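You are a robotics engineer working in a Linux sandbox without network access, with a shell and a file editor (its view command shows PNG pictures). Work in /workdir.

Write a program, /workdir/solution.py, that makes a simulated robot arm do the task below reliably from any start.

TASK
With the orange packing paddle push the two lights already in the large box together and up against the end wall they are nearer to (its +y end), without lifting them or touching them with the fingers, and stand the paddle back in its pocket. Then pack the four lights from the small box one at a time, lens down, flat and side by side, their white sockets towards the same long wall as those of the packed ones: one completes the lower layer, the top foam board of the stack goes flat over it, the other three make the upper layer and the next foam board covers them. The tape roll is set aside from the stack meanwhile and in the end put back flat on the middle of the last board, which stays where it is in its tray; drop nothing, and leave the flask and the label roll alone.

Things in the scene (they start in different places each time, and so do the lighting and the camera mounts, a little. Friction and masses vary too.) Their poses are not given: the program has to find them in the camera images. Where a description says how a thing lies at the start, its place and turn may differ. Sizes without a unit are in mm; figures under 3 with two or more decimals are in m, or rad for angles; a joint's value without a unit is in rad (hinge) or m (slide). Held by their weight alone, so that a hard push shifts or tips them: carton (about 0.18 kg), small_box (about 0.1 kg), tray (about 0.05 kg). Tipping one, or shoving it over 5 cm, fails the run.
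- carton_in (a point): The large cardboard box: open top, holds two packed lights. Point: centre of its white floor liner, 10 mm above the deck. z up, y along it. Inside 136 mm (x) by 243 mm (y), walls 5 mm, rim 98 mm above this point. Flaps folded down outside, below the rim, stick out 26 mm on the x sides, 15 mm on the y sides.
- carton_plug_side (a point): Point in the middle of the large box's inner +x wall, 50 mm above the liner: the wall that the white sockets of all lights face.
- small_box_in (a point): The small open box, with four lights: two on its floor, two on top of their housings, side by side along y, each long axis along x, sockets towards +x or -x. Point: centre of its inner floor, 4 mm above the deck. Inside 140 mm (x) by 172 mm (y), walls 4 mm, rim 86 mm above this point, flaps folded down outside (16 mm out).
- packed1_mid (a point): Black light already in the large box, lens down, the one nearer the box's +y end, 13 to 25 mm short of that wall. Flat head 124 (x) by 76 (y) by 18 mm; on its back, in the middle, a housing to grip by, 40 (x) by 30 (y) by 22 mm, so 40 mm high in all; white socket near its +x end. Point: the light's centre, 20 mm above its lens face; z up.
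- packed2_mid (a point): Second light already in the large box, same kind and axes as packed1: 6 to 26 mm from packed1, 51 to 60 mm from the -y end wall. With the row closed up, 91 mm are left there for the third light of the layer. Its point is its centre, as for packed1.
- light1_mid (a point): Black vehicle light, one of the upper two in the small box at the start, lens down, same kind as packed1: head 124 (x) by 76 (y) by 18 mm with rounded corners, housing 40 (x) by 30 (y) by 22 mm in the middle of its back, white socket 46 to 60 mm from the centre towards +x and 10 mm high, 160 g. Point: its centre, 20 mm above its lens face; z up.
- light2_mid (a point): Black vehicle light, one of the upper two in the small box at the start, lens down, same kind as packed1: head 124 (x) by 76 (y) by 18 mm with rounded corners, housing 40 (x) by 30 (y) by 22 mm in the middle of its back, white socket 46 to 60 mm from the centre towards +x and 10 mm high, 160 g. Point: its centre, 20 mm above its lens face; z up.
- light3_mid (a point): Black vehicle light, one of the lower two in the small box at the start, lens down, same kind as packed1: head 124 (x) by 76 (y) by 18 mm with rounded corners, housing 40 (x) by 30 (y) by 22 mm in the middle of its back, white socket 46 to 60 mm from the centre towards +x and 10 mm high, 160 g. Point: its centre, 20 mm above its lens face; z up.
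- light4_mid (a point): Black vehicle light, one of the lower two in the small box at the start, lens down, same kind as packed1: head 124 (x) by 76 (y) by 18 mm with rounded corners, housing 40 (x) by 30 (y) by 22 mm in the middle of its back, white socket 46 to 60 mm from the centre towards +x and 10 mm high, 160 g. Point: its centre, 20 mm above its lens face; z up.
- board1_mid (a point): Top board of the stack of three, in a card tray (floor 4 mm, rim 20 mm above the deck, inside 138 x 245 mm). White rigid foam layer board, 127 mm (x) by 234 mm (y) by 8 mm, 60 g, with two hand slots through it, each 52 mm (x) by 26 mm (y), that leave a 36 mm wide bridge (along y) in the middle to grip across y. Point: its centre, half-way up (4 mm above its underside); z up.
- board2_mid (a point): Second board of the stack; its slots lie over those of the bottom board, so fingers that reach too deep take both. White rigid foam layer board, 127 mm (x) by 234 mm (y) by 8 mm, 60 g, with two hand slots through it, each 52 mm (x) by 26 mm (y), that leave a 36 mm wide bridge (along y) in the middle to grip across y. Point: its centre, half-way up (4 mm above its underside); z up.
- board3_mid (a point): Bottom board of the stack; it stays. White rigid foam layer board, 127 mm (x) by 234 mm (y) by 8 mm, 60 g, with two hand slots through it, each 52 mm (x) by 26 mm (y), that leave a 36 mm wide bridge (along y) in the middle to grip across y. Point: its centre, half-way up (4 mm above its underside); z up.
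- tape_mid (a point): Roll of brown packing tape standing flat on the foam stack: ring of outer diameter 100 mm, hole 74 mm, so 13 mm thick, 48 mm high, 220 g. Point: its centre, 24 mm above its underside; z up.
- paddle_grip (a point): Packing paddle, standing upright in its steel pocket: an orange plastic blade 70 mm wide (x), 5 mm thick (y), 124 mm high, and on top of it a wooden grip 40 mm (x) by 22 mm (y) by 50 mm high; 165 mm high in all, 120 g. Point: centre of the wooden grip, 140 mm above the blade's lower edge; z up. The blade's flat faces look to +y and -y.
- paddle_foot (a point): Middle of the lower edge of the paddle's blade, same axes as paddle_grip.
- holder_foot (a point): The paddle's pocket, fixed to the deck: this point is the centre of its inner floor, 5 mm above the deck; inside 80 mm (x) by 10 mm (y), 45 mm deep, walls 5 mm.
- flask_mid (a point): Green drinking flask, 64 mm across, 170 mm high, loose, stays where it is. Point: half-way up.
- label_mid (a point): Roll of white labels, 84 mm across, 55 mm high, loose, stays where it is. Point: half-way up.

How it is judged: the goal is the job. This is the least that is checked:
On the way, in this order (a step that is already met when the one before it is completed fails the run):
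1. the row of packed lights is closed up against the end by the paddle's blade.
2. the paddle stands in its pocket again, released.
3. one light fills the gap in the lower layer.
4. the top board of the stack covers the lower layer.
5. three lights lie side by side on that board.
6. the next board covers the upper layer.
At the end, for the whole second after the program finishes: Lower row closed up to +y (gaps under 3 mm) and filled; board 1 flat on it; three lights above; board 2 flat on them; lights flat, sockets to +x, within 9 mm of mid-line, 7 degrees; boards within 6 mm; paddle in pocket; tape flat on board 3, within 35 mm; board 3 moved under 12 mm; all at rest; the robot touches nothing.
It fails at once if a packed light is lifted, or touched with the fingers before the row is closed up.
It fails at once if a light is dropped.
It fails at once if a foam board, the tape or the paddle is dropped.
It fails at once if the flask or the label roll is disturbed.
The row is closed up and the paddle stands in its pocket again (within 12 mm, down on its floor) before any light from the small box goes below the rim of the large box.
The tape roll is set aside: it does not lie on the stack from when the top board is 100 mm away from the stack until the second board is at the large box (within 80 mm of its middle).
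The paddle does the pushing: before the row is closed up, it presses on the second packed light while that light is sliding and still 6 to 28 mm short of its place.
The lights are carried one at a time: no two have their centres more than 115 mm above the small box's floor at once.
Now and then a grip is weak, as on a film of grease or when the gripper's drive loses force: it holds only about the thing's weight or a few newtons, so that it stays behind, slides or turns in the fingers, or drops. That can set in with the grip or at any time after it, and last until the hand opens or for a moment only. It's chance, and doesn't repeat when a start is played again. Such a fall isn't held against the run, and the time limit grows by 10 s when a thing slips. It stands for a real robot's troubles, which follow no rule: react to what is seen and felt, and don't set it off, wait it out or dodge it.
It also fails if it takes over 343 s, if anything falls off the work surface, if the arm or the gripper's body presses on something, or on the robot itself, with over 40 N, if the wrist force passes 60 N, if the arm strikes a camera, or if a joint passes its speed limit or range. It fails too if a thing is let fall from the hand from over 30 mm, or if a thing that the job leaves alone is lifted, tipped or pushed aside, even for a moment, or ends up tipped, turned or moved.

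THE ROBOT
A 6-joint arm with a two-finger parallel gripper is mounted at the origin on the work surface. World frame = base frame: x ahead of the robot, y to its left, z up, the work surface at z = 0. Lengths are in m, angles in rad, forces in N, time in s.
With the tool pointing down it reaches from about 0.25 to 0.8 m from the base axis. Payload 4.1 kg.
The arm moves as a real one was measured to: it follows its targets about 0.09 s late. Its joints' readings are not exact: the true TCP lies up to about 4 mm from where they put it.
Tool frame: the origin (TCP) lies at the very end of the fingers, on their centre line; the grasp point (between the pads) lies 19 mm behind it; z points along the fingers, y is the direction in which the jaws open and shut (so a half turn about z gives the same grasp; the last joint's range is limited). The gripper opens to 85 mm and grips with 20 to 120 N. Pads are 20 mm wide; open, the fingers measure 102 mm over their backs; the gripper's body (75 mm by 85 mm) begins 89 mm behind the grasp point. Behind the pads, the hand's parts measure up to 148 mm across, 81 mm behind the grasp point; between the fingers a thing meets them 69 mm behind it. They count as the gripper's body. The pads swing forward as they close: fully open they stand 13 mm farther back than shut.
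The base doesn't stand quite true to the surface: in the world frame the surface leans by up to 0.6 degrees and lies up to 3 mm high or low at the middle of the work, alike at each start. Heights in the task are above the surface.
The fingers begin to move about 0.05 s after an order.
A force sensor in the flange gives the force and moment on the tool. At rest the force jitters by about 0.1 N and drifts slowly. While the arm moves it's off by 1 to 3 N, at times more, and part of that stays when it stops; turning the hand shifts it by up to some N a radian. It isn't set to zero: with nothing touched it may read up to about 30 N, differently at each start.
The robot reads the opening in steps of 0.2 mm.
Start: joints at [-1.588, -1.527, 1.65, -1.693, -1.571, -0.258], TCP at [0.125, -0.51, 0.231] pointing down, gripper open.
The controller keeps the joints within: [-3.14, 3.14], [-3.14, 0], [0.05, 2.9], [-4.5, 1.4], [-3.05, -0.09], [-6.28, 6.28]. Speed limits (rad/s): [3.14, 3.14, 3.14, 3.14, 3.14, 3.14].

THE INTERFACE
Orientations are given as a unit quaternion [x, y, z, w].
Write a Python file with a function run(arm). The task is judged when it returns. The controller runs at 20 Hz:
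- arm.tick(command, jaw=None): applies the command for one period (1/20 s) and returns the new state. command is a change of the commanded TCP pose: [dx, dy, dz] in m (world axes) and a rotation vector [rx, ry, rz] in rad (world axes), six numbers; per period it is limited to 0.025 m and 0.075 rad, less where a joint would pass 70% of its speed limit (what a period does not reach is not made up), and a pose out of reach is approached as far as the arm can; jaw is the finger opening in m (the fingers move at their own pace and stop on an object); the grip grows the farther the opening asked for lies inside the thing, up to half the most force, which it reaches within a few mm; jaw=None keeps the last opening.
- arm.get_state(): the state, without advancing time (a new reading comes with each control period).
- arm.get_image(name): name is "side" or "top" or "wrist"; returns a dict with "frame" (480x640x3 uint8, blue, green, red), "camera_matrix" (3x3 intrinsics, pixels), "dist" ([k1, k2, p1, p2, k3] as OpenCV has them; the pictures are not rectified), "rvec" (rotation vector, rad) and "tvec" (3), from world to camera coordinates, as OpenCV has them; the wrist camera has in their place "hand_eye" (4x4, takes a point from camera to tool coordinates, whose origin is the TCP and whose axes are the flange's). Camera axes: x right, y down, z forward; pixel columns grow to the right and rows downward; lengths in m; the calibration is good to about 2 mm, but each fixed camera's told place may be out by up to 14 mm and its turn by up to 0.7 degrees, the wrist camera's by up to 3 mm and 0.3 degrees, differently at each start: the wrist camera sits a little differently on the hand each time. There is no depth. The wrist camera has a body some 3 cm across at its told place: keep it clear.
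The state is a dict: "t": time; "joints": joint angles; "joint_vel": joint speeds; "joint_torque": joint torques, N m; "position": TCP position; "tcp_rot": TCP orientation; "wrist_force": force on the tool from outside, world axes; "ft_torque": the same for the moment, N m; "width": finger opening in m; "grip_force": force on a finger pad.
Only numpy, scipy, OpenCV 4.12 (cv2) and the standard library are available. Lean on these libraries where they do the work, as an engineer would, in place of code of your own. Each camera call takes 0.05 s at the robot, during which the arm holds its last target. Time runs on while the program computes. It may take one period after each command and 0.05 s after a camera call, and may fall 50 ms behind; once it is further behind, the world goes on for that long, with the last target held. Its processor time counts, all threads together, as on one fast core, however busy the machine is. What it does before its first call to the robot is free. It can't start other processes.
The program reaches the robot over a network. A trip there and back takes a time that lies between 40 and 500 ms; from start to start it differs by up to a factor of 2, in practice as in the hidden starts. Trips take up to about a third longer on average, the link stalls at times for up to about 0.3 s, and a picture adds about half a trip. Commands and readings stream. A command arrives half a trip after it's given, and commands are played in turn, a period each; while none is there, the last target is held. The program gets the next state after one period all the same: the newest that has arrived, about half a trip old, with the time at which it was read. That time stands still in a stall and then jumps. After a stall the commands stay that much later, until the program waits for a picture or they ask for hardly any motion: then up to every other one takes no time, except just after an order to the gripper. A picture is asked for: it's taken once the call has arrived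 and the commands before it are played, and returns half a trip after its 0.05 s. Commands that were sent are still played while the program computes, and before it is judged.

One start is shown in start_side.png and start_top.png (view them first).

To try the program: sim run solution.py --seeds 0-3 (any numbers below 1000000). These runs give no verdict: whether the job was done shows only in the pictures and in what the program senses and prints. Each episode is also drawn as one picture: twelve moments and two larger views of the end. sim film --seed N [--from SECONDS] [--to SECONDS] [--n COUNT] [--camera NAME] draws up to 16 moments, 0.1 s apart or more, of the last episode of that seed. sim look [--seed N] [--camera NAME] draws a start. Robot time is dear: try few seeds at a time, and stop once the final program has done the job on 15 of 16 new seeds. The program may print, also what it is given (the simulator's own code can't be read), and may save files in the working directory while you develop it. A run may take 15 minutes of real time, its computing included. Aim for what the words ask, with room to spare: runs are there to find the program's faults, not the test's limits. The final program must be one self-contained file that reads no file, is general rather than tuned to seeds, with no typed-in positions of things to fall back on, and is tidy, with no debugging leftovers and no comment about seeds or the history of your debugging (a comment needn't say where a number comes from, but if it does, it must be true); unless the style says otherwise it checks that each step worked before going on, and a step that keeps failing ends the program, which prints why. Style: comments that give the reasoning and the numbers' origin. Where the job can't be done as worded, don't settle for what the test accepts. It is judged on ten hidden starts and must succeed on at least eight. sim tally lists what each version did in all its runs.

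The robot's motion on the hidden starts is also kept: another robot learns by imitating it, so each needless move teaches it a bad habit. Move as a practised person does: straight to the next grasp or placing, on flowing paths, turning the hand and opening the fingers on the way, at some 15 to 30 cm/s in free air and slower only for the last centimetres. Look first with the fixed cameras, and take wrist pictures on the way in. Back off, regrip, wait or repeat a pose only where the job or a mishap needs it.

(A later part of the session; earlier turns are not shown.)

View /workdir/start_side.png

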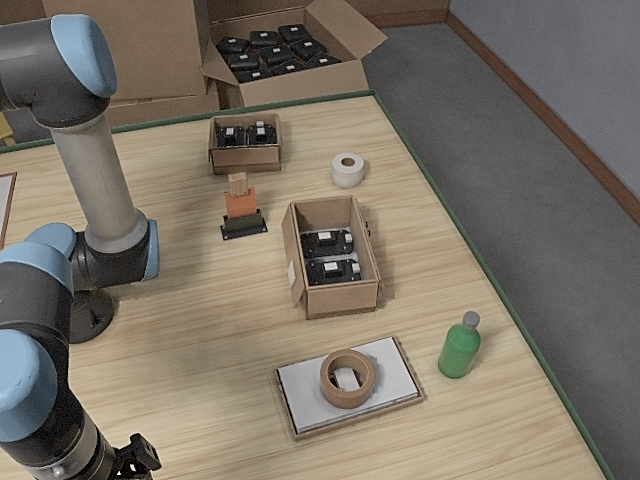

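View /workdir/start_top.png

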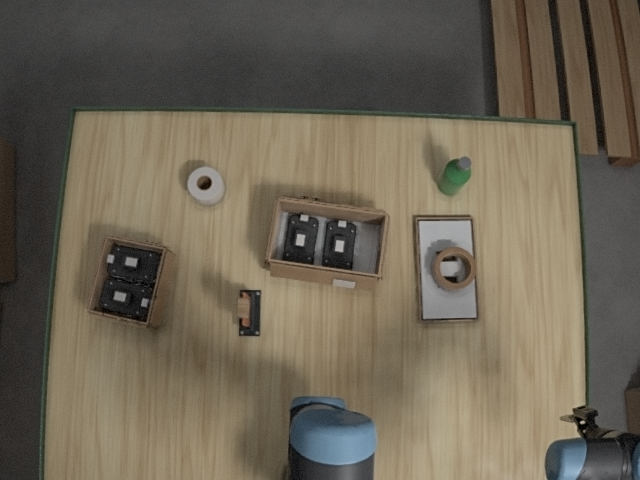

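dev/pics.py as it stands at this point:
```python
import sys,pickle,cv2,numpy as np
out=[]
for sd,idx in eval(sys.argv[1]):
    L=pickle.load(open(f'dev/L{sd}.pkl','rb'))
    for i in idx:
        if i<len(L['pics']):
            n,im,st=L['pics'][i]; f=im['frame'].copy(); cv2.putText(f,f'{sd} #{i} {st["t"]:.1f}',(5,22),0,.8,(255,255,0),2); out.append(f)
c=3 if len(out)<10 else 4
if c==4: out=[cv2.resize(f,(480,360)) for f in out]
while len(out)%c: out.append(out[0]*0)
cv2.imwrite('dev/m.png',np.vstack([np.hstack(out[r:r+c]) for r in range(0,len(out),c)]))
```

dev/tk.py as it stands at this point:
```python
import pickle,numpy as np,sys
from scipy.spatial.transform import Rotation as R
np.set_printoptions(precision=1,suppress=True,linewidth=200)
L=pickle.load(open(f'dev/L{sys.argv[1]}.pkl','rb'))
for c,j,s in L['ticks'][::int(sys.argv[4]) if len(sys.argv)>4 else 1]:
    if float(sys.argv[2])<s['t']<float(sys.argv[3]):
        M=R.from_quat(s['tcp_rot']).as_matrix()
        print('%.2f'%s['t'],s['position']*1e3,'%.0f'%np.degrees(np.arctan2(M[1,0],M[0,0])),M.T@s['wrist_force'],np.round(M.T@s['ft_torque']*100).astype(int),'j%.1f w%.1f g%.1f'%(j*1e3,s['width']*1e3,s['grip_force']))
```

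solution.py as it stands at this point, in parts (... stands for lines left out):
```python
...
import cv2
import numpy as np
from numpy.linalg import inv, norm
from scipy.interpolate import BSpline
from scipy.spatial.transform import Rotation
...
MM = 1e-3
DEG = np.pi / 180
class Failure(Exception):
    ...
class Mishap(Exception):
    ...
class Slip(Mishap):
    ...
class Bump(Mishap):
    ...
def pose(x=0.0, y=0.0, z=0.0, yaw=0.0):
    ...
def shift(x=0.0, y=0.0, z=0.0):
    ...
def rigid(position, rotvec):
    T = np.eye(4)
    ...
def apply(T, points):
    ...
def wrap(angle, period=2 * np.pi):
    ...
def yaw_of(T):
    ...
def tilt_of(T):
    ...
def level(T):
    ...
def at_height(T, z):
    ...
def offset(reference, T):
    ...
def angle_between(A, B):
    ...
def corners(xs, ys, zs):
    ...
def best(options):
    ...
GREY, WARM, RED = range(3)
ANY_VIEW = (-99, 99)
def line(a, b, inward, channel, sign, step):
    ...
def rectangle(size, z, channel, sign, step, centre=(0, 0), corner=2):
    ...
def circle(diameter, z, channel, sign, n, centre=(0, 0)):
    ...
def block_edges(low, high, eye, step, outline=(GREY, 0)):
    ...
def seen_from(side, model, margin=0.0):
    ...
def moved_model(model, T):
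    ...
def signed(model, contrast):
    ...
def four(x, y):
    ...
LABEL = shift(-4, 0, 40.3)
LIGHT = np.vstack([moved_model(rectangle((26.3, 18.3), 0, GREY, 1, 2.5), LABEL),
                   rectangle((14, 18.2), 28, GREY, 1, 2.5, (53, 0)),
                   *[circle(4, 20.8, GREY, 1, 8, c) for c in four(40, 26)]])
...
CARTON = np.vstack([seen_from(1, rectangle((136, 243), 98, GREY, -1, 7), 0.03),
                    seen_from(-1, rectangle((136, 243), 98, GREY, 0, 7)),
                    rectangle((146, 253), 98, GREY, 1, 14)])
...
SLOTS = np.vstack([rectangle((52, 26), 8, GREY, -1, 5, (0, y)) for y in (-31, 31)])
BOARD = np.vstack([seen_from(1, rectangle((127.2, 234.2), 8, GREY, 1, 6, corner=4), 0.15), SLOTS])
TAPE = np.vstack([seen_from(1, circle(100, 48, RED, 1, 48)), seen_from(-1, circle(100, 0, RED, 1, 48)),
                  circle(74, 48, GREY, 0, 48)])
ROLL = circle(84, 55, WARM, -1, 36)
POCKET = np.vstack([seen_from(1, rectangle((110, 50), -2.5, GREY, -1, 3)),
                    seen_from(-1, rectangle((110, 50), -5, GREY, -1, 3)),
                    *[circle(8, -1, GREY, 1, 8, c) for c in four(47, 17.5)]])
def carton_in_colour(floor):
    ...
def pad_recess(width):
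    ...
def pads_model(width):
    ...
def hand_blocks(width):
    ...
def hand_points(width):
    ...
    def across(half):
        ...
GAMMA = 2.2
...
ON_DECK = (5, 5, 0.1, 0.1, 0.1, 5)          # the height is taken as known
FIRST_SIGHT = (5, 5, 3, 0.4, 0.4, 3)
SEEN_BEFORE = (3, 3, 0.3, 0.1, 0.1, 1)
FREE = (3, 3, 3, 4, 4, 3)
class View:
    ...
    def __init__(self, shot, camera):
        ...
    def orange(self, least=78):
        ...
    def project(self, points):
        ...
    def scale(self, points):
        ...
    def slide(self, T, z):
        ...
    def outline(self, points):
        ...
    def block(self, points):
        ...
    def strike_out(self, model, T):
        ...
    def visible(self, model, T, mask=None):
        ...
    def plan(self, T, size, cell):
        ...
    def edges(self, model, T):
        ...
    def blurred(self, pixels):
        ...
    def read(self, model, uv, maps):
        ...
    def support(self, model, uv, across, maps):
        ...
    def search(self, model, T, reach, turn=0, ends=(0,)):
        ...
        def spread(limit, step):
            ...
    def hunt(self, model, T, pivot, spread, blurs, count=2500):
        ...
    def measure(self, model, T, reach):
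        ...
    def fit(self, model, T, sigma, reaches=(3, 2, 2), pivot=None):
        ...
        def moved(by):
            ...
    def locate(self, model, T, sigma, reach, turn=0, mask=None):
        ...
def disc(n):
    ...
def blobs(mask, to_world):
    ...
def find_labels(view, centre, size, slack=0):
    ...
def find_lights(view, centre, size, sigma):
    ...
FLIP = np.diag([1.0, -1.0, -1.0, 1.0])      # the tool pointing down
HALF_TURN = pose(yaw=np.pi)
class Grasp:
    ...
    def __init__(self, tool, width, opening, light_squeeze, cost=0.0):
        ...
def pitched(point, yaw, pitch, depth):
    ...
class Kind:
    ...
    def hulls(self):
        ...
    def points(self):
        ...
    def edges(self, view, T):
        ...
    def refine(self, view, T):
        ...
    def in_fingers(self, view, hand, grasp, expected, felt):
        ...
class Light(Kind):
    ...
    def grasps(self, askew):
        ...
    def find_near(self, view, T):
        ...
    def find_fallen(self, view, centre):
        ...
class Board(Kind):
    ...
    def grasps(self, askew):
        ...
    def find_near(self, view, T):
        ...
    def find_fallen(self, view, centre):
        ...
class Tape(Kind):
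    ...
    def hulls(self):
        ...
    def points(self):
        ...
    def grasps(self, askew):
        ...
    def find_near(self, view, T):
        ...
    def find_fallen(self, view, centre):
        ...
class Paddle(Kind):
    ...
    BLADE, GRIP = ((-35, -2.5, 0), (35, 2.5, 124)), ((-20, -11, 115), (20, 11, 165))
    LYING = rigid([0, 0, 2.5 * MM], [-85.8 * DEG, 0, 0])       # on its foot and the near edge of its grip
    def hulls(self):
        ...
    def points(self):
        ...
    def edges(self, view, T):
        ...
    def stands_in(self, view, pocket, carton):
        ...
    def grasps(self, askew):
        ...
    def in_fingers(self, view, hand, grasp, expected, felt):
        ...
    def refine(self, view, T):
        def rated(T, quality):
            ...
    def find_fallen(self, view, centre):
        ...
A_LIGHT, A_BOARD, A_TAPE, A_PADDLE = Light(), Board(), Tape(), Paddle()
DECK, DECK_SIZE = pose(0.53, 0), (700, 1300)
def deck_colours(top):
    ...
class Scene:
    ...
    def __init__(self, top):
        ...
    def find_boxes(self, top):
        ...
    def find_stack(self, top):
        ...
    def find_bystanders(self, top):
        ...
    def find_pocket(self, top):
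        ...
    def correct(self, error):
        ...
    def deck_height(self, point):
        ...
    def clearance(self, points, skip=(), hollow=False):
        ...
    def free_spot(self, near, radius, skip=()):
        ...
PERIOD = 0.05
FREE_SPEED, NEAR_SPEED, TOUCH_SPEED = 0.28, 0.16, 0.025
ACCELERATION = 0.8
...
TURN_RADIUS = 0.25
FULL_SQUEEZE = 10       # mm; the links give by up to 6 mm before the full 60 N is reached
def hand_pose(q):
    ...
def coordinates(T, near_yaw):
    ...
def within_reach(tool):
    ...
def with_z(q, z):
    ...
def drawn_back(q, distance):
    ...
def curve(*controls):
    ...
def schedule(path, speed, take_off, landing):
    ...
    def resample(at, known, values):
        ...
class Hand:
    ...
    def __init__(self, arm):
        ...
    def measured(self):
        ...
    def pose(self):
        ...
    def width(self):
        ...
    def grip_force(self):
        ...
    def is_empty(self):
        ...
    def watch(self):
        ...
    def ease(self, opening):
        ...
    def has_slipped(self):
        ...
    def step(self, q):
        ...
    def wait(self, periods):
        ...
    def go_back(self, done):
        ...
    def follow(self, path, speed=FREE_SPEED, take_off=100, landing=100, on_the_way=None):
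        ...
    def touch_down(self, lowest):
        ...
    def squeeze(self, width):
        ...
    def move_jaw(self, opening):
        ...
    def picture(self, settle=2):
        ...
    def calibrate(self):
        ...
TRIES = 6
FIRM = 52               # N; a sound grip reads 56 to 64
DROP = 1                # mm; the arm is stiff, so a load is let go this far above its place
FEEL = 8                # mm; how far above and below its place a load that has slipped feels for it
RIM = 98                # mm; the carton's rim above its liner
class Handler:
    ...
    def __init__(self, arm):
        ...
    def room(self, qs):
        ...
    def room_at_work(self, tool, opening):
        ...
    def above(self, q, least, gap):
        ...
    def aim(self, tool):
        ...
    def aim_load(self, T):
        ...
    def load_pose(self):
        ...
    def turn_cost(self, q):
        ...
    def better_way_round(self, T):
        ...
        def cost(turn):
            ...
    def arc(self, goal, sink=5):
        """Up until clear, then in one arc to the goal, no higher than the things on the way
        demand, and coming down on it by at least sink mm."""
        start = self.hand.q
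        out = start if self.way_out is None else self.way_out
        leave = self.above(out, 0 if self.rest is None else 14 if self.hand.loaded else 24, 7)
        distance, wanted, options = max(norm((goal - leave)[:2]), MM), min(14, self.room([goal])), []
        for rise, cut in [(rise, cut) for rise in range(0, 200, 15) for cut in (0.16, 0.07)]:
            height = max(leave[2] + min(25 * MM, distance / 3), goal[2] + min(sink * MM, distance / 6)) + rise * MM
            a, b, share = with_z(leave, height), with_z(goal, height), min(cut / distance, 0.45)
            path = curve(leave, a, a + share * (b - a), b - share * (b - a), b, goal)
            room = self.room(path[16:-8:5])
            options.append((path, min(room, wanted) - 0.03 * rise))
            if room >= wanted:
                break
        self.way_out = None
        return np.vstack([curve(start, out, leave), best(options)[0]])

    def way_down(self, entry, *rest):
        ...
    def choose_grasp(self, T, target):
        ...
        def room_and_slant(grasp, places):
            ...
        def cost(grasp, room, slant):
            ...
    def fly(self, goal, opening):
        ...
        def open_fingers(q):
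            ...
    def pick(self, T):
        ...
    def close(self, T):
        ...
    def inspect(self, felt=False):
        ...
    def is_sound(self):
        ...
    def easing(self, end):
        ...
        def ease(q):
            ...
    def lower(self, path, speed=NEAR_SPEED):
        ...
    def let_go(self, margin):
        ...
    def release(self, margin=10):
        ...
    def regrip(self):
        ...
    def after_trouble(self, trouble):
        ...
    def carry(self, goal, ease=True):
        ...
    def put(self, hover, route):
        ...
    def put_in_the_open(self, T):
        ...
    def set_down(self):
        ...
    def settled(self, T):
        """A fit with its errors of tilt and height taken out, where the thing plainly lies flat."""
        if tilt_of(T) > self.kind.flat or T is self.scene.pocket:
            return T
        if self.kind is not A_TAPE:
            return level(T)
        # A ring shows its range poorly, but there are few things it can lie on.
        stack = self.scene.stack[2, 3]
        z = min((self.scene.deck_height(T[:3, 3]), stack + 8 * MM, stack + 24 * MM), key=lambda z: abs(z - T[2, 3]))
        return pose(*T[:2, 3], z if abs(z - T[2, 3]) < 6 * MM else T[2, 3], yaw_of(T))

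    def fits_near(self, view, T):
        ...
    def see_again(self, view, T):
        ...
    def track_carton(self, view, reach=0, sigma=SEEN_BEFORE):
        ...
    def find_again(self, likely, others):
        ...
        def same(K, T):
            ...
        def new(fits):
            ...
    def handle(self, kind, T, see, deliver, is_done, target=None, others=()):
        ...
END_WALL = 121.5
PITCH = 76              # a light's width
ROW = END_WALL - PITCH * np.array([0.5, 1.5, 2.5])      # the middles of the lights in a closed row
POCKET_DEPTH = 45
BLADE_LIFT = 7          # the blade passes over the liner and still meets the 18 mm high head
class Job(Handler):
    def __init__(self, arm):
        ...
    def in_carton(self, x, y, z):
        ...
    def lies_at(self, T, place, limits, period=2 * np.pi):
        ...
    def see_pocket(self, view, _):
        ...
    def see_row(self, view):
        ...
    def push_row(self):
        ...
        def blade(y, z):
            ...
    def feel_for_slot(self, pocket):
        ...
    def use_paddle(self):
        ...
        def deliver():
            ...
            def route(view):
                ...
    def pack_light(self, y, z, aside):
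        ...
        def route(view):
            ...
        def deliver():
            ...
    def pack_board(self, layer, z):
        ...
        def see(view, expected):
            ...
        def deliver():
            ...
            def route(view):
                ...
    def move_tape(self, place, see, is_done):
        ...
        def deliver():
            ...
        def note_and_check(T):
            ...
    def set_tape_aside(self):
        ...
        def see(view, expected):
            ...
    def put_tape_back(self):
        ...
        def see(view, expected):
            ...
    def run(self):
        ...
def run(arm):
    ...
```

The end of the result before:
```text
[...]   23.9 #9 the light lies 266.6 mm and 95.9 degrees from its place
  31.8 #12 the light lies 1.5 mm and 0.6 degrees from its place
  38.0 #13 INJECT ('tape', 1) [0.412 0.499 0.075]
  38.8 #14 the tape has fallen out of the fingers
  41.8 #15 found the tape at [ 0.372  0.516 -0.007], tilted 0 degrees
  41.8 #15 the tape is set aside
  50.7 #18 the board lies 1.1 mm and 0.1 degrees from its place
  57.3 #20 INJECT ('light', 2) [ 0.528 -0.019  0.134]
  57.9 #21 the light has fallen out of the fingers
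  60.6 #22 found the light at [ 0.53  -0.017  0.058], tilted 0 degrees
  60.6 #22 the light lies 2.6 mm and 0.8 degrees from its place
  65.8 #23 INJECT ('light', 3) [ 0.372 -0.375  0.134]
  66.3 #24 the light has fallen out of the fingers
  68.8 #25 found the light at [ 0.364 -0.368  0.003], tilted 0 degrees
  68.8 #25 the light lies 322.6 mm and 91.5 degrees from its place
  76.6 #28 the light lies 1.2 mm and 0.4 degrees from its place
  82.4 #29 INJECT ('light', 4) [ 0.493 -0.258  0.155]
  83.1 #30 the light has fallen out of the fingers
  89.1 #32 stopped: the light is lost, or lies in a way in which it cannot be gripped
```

```bash
cd /workdir && python3 dev/pics.py "[(28,[35,36,37]),(29,[30,31,32,15,16])]"; python3 dev/tk.py 28 58.6 60 | cut -c1-110
```

View /workdir/dev/m.png

```text
58.65 [ 400.5 -443.9   75.3] 12 [-12.6 -12.7 -24.1] [-70  78  -3] j54.0 w54.1 g0.0
58.70 [ 400.5 -443.9   72.9] 12 [-13.1 -13.  -24.8] [-70  78  -1] j54.0 w54.1 g0.0
58.74 [ 400.5 -443.9   71.3] 12 [-13.3 -12.8 -24.6] [-70  77  -3] j54.0 w54.1 g0.0
58.80 [ 400.5 -443.9   69.5] 12 [-13.2 -11.4 -24.4] [-71  77  -2] j54.0 w54.1 g0.0
58.85 [ 400.5 -443.9   68.6] 12 [-13.  -12.  -25.1] [-70  79  -2] j48.0 w54.1 g0.0
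58.89 [ 400.5 -443.9   68.1] 12 [-12.6 -12.1 -25.4] [-69  77  -2] j42.0 w54.1 g0.0
58.95 [ 400.5 -443.9   67.9] 12 [-12.4 -12.  -25.1] [-69  78  -3] j40.0 w49.4 g0.0
59.00 [ 400.5 -443.9   67.9] 12 [-12.7 -11.7 -25.3] [-69  78  -3] j40.0 w43.4 g0.0
59.05 [ 400.5 -443.9   67.9] 12 [-12.4 -12.4 -25.2] [-57  77  -3] j38.0 w40.2 g0.1
59.10 [ 400.5 -443.9   67.9] 12 [-12.3 -11.7 -23.7] [-74  79  -3] j36.0 w40.0 g0.6
59.15 [ 400.6 -444.    68.2] 12 [-12.3 -11.9 -25. ] [-76  86  -2] j30.0 w38.6 g23.3
59.20 [ 400.6 -444.1   68.5] 12 [-12.4 -11.8 -25.7] [-68  80  -2] j30.0 w37.0 g47.0
59.25 [ 400.6 -444.1   68.7] 12 [-12.3 -11.6 -27. ] [-71  87  -3] j30.0 w36.0 g61.1
59.30 [ 400.6 -444.1   68.7] 12 [-12.3 -11.9 -26.5] [-79  84  -3] j30.0 w36.0 g61.0
59.34 [ 400.6 -444.1   68.7] 12 [-12.2 -11.8 -26.6] [-79  82  -2] j30.0 w36.0 g61.0
59.40 [ 400.5 -444.    68.5] 12 [-12.5 -12.7 -23.2] [-69  78  -2] j30.0 w38.6 g23.0
59.45 [ 400.5 -443.8   68.9] 12 [-12. -12. -22.] [-68  77  -2] j30.0 w38.6 g22.7
59.50 [ 400.4 -443.8   69.9] 12 [-12.5 -12.8 -22.4] [-67  78  -4] j30.0 w38.6 g22.2
59.55 [ 400.5 -443.8   71.2] 12 [-12.6 -12.1 -23.4] [-68  77  -2] j30.0 w38.6 g21.6
59.60 [ 400.5 -443.9   72.3] 12 [-12.6 -11.9 -23.3] [-69  78  -2] j30.0 w38.1 g26.2
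59.65 [ 400.5 -443.9   73. ] 12 [-12.3 -11.9 -23.3] [-68  77  -3] j30.0 w38.1 g28.1
59.92 [ 400.5 -443.8   73.4] 12 [-12.7 -12.2 -22.6] [-69  77  -2] j46.0 w38.1 g28.5
59.98 [ 400.5 -443.9   73.4] 12 [-12.7 -12.2 -22.7] [-69  76  -2] j46.0 w38.1 g28.5
```

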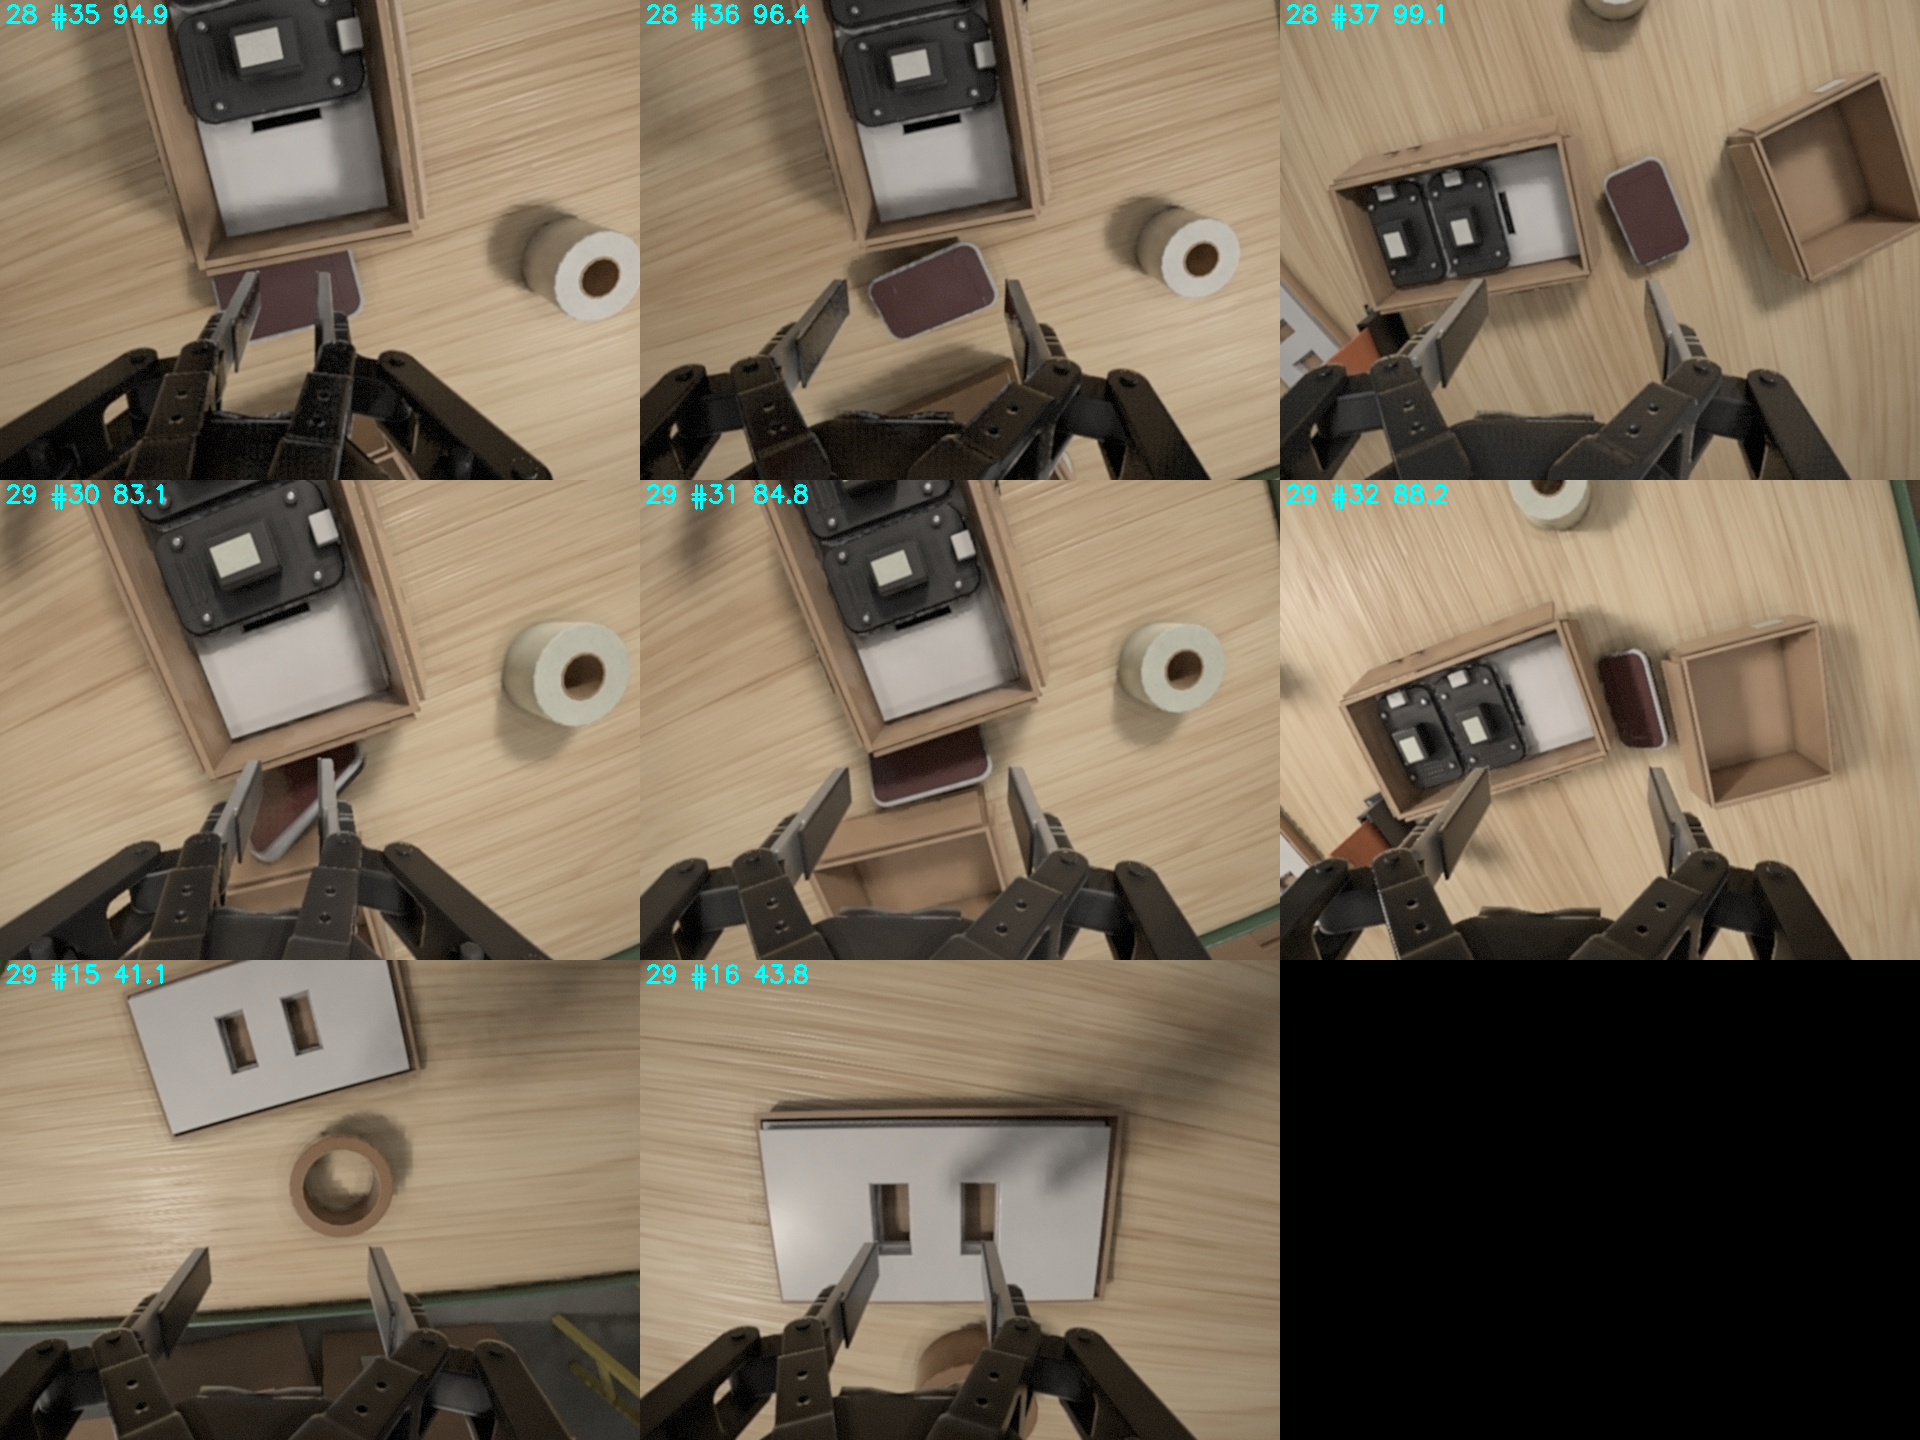

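```bash
cd /workdir && cat > dev/e12.py <<'E'
exec(open('dev/ed.py').read())
rep("z if abs(z - T[2, 3]) < 6 * MM else T[2, 3]","z if T[2, 3] < z + 6 * MM else T[2, 3]")
save()
E
python3 dev/e12.py; cat > dev/plot.py <<'E'
import sys,pickle,cv2,numpy as np
from scipy.spatial.transform import Rotation as R
L=pickle.load(open(f'dev/L{sys.argv[1]}.pkl','rb'))
S=[s for c,j,s in L['ticks']]; t=np.array([s['t'] for s in S]); k=np.r_[True,np.diff(t)>.02]; S=[s for s,x in zip(S,k) if x]; t=t[k]
P=np.array([s['position'] for s in S]); v=np.r_[0,0,np.linalg.norm(P[2:]-P[:-2],axis=1)/(t[2:]-t[:-2])]
yaw=np.unwrap([np.arctan2(*R.from_quat(s['tcp_rot']).as_matrix()[[1,0],0]) for s in S]); w=np.array([s['width'] for s in S])
im=np.full((1300,1900,3),255,np.uint8)
def pl(x,y,c): cv2.polylines(im,[np.c_[x,y].astype(np.int32)],False,c,1,cv2.LINE_AA)
for r,(a,b) in enumerate(((0,43),(43,90))):
    m=(t>=a)&(t<b); x=(t[m]-a)*42+20; y0=330+r*340
    for g in (0,.1,.2,.3): pl([0,1900],[y0-g*1000]*2,(220,220,220))
    for s in range(0,46,1): cv2.putText(im,str(a+s),(s*42+14,y0+12),0,.35,(0,0,0))
    pl(x,y0-v[m]*1000,(0,0,255)); pl(x,y0-P[m,2]*1000,(255,0,0)); pl(x,y0-w[m]*1000,(0,160,0)); pl(x,y0-150-yaw[m]*30,(150,150,150))
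pl(480-P[:,1]*800,1450-P[:,0]*1000,(0,0,0)); pl(1400-P[:,1]*800,1280-P[:,2]*1600,(0,0,0))
cv2.imwrite('dev/m.png',im); print('still share',np.mean(v<.01),'path',np.linalg.norm(np.diff(P,axis=0),axis=1).sum())
E
python3 dev/plot.py 13
```

View /workdir/dev/m.png

```text
still share 0.153068105192178 path 10.228225444216077
```

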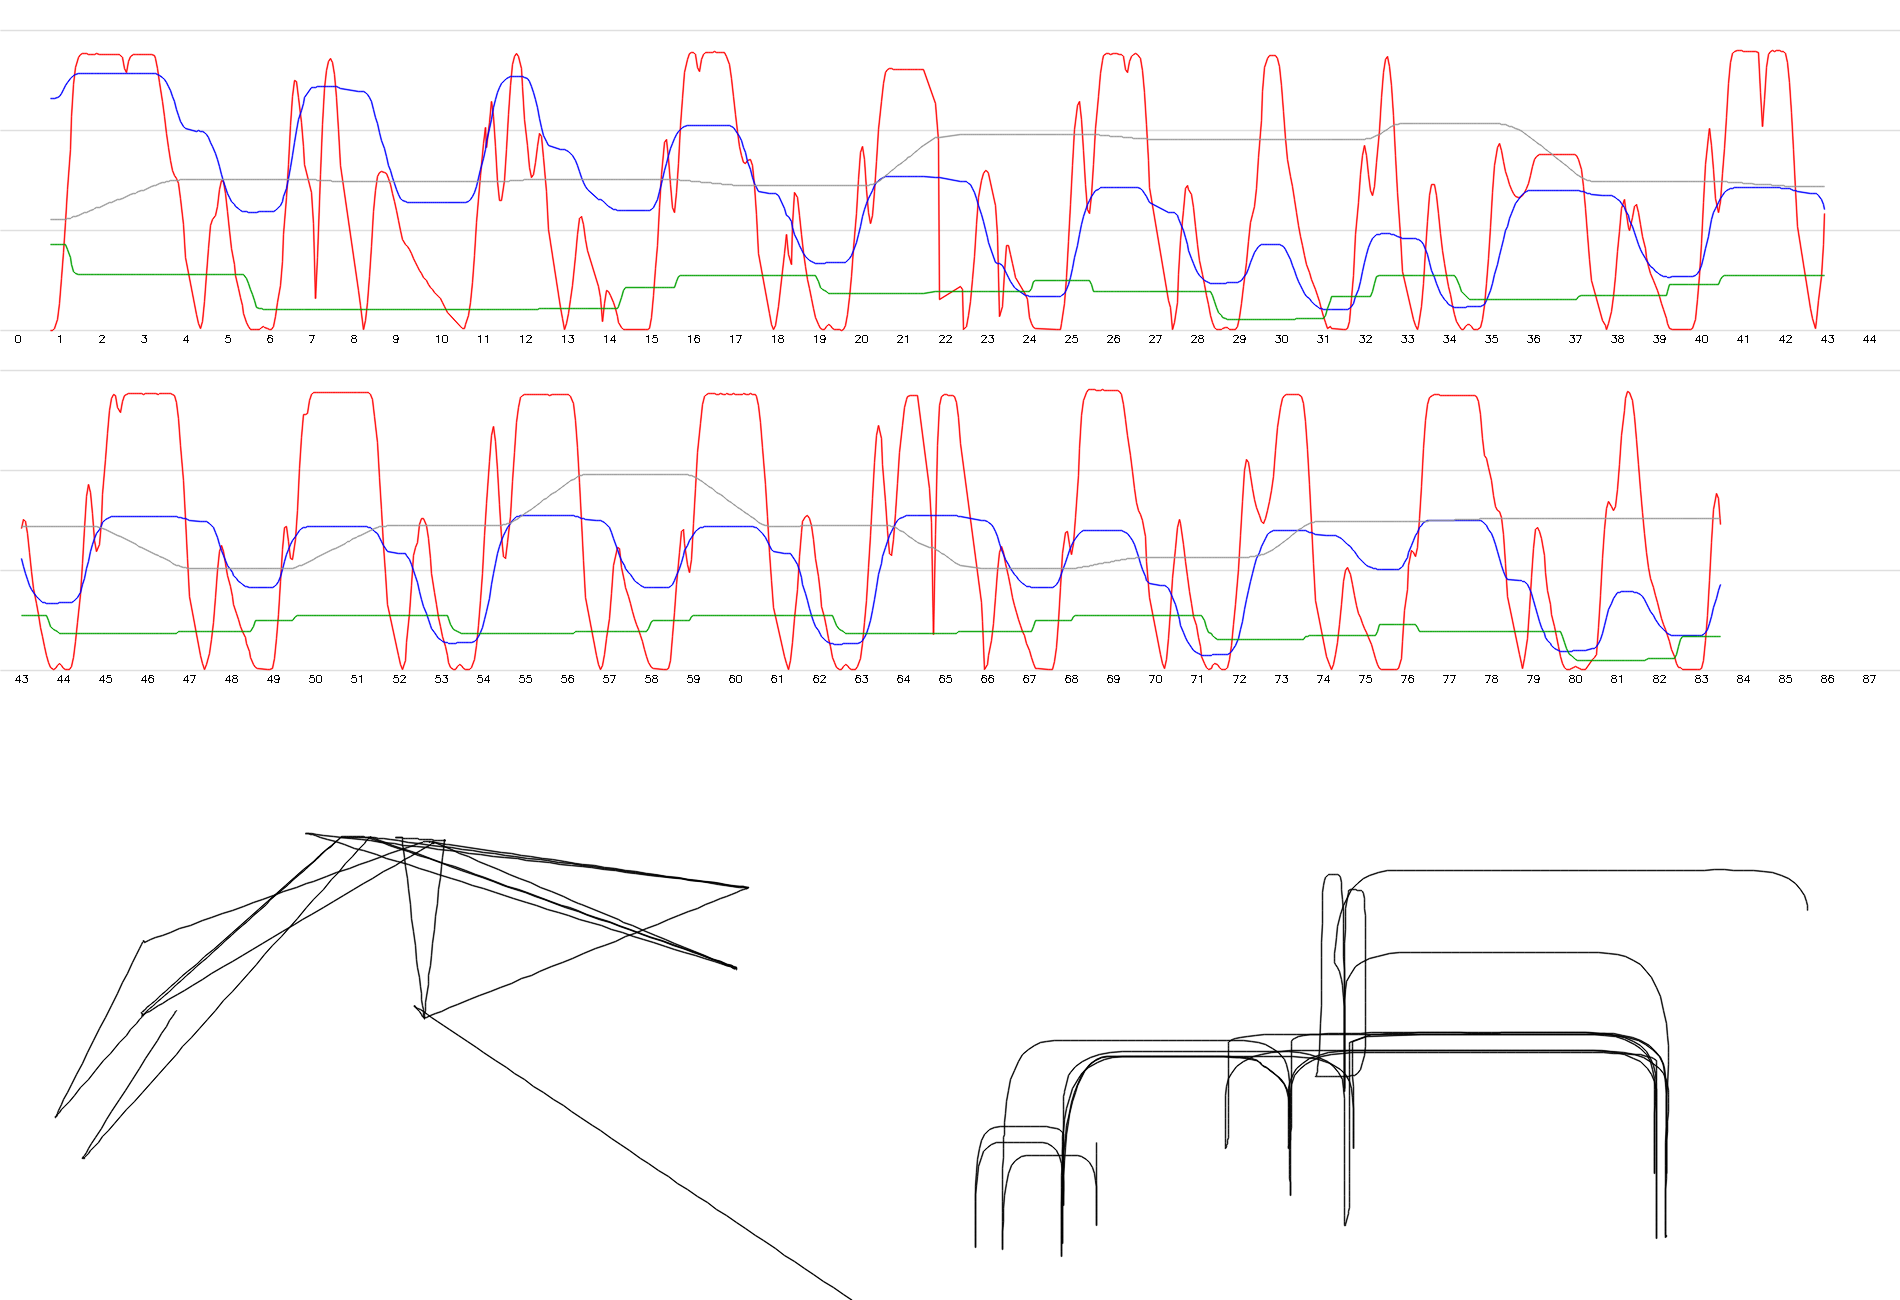

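```bash
cd /workdir && cat > dev/e13.py <<'E'
exec(open('dev/ed.py').read())
rep('''        distance, wanted, options = max(norm((goal - leave)[:2]), MM), min(14, self.room([goal])), []
''','''        distance, wanted, options = max(norm((goal - leave)[:2]), MM), min(14, self.room([goal])), []
        bend = 0 if self.rest is None else min(25 * MM, distance / 3)       # rounds off the way up
''')
rep("max(leave[2] + min(25 * MM, distance / 3), goal[2]","max(leave[2] + bend, goal[2]")
save()
E
python3 dev/e13.py; cat dev/probe0.py; cat dev/t1.py
```

```text
import numpy as np, pickle, time, os
def run(arm):
    np.set_printoptions(precision=4,suppress=True)
    s=arm.get_state()
    out={}; ts=[]
    for n in ('top','side','wrist'):
        im=arm.get_image(n); out[n]=im; ts.append(arm.get_state()['t'])
    out['s']=s
    key='%.0f'%(abs(out['top']['tvec'][0])*1e6)
    print(key,ts,out['wrist']['hand_eye'][:3,3],out['wrist']['camera_matrix'][0],out['wrist']['dist'][0],s['position'],s['width'])
    pickle.dump(out,open('dev/p0_%s.pkl'%key,'wb'))
exec(open('solution.py').read())
import pickle,time
np.set_printoptions(precision=1,suppress=True,linewidth=200)
class A:
    def __init__(s,d): s.d=d
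    def get_image(s,n): return s.d[n]
    def get_state(s): return s.d['s']
out=[]
for i in range(16):
    d=pickle.load(open(f'dev/s{i}.pkl','rb')); t=time.process_time()
    J=Job(A(d)); S=J.scene; h=J.hand; t1=time.process_time()-t
    print(i,'%.3f'%t1,apply(h.mount,[0,0,-.013])*1e3+[0,0,13],offset(S.carton,S.packed[0]),offset(S.carton,S.packed[1]),offset(S.stack,S.tape),[round(yaw_of(T)/DEG) for T in(S.carton,S.pocket,S.stack,S.small_box)],S.flask[:2,3]*1e3,S.roll[:2,3]*1e3,S.free_spot(S.tape,50,('tape',))[:2,3]*1e3-S.tape[:2,3]*1e3)
```

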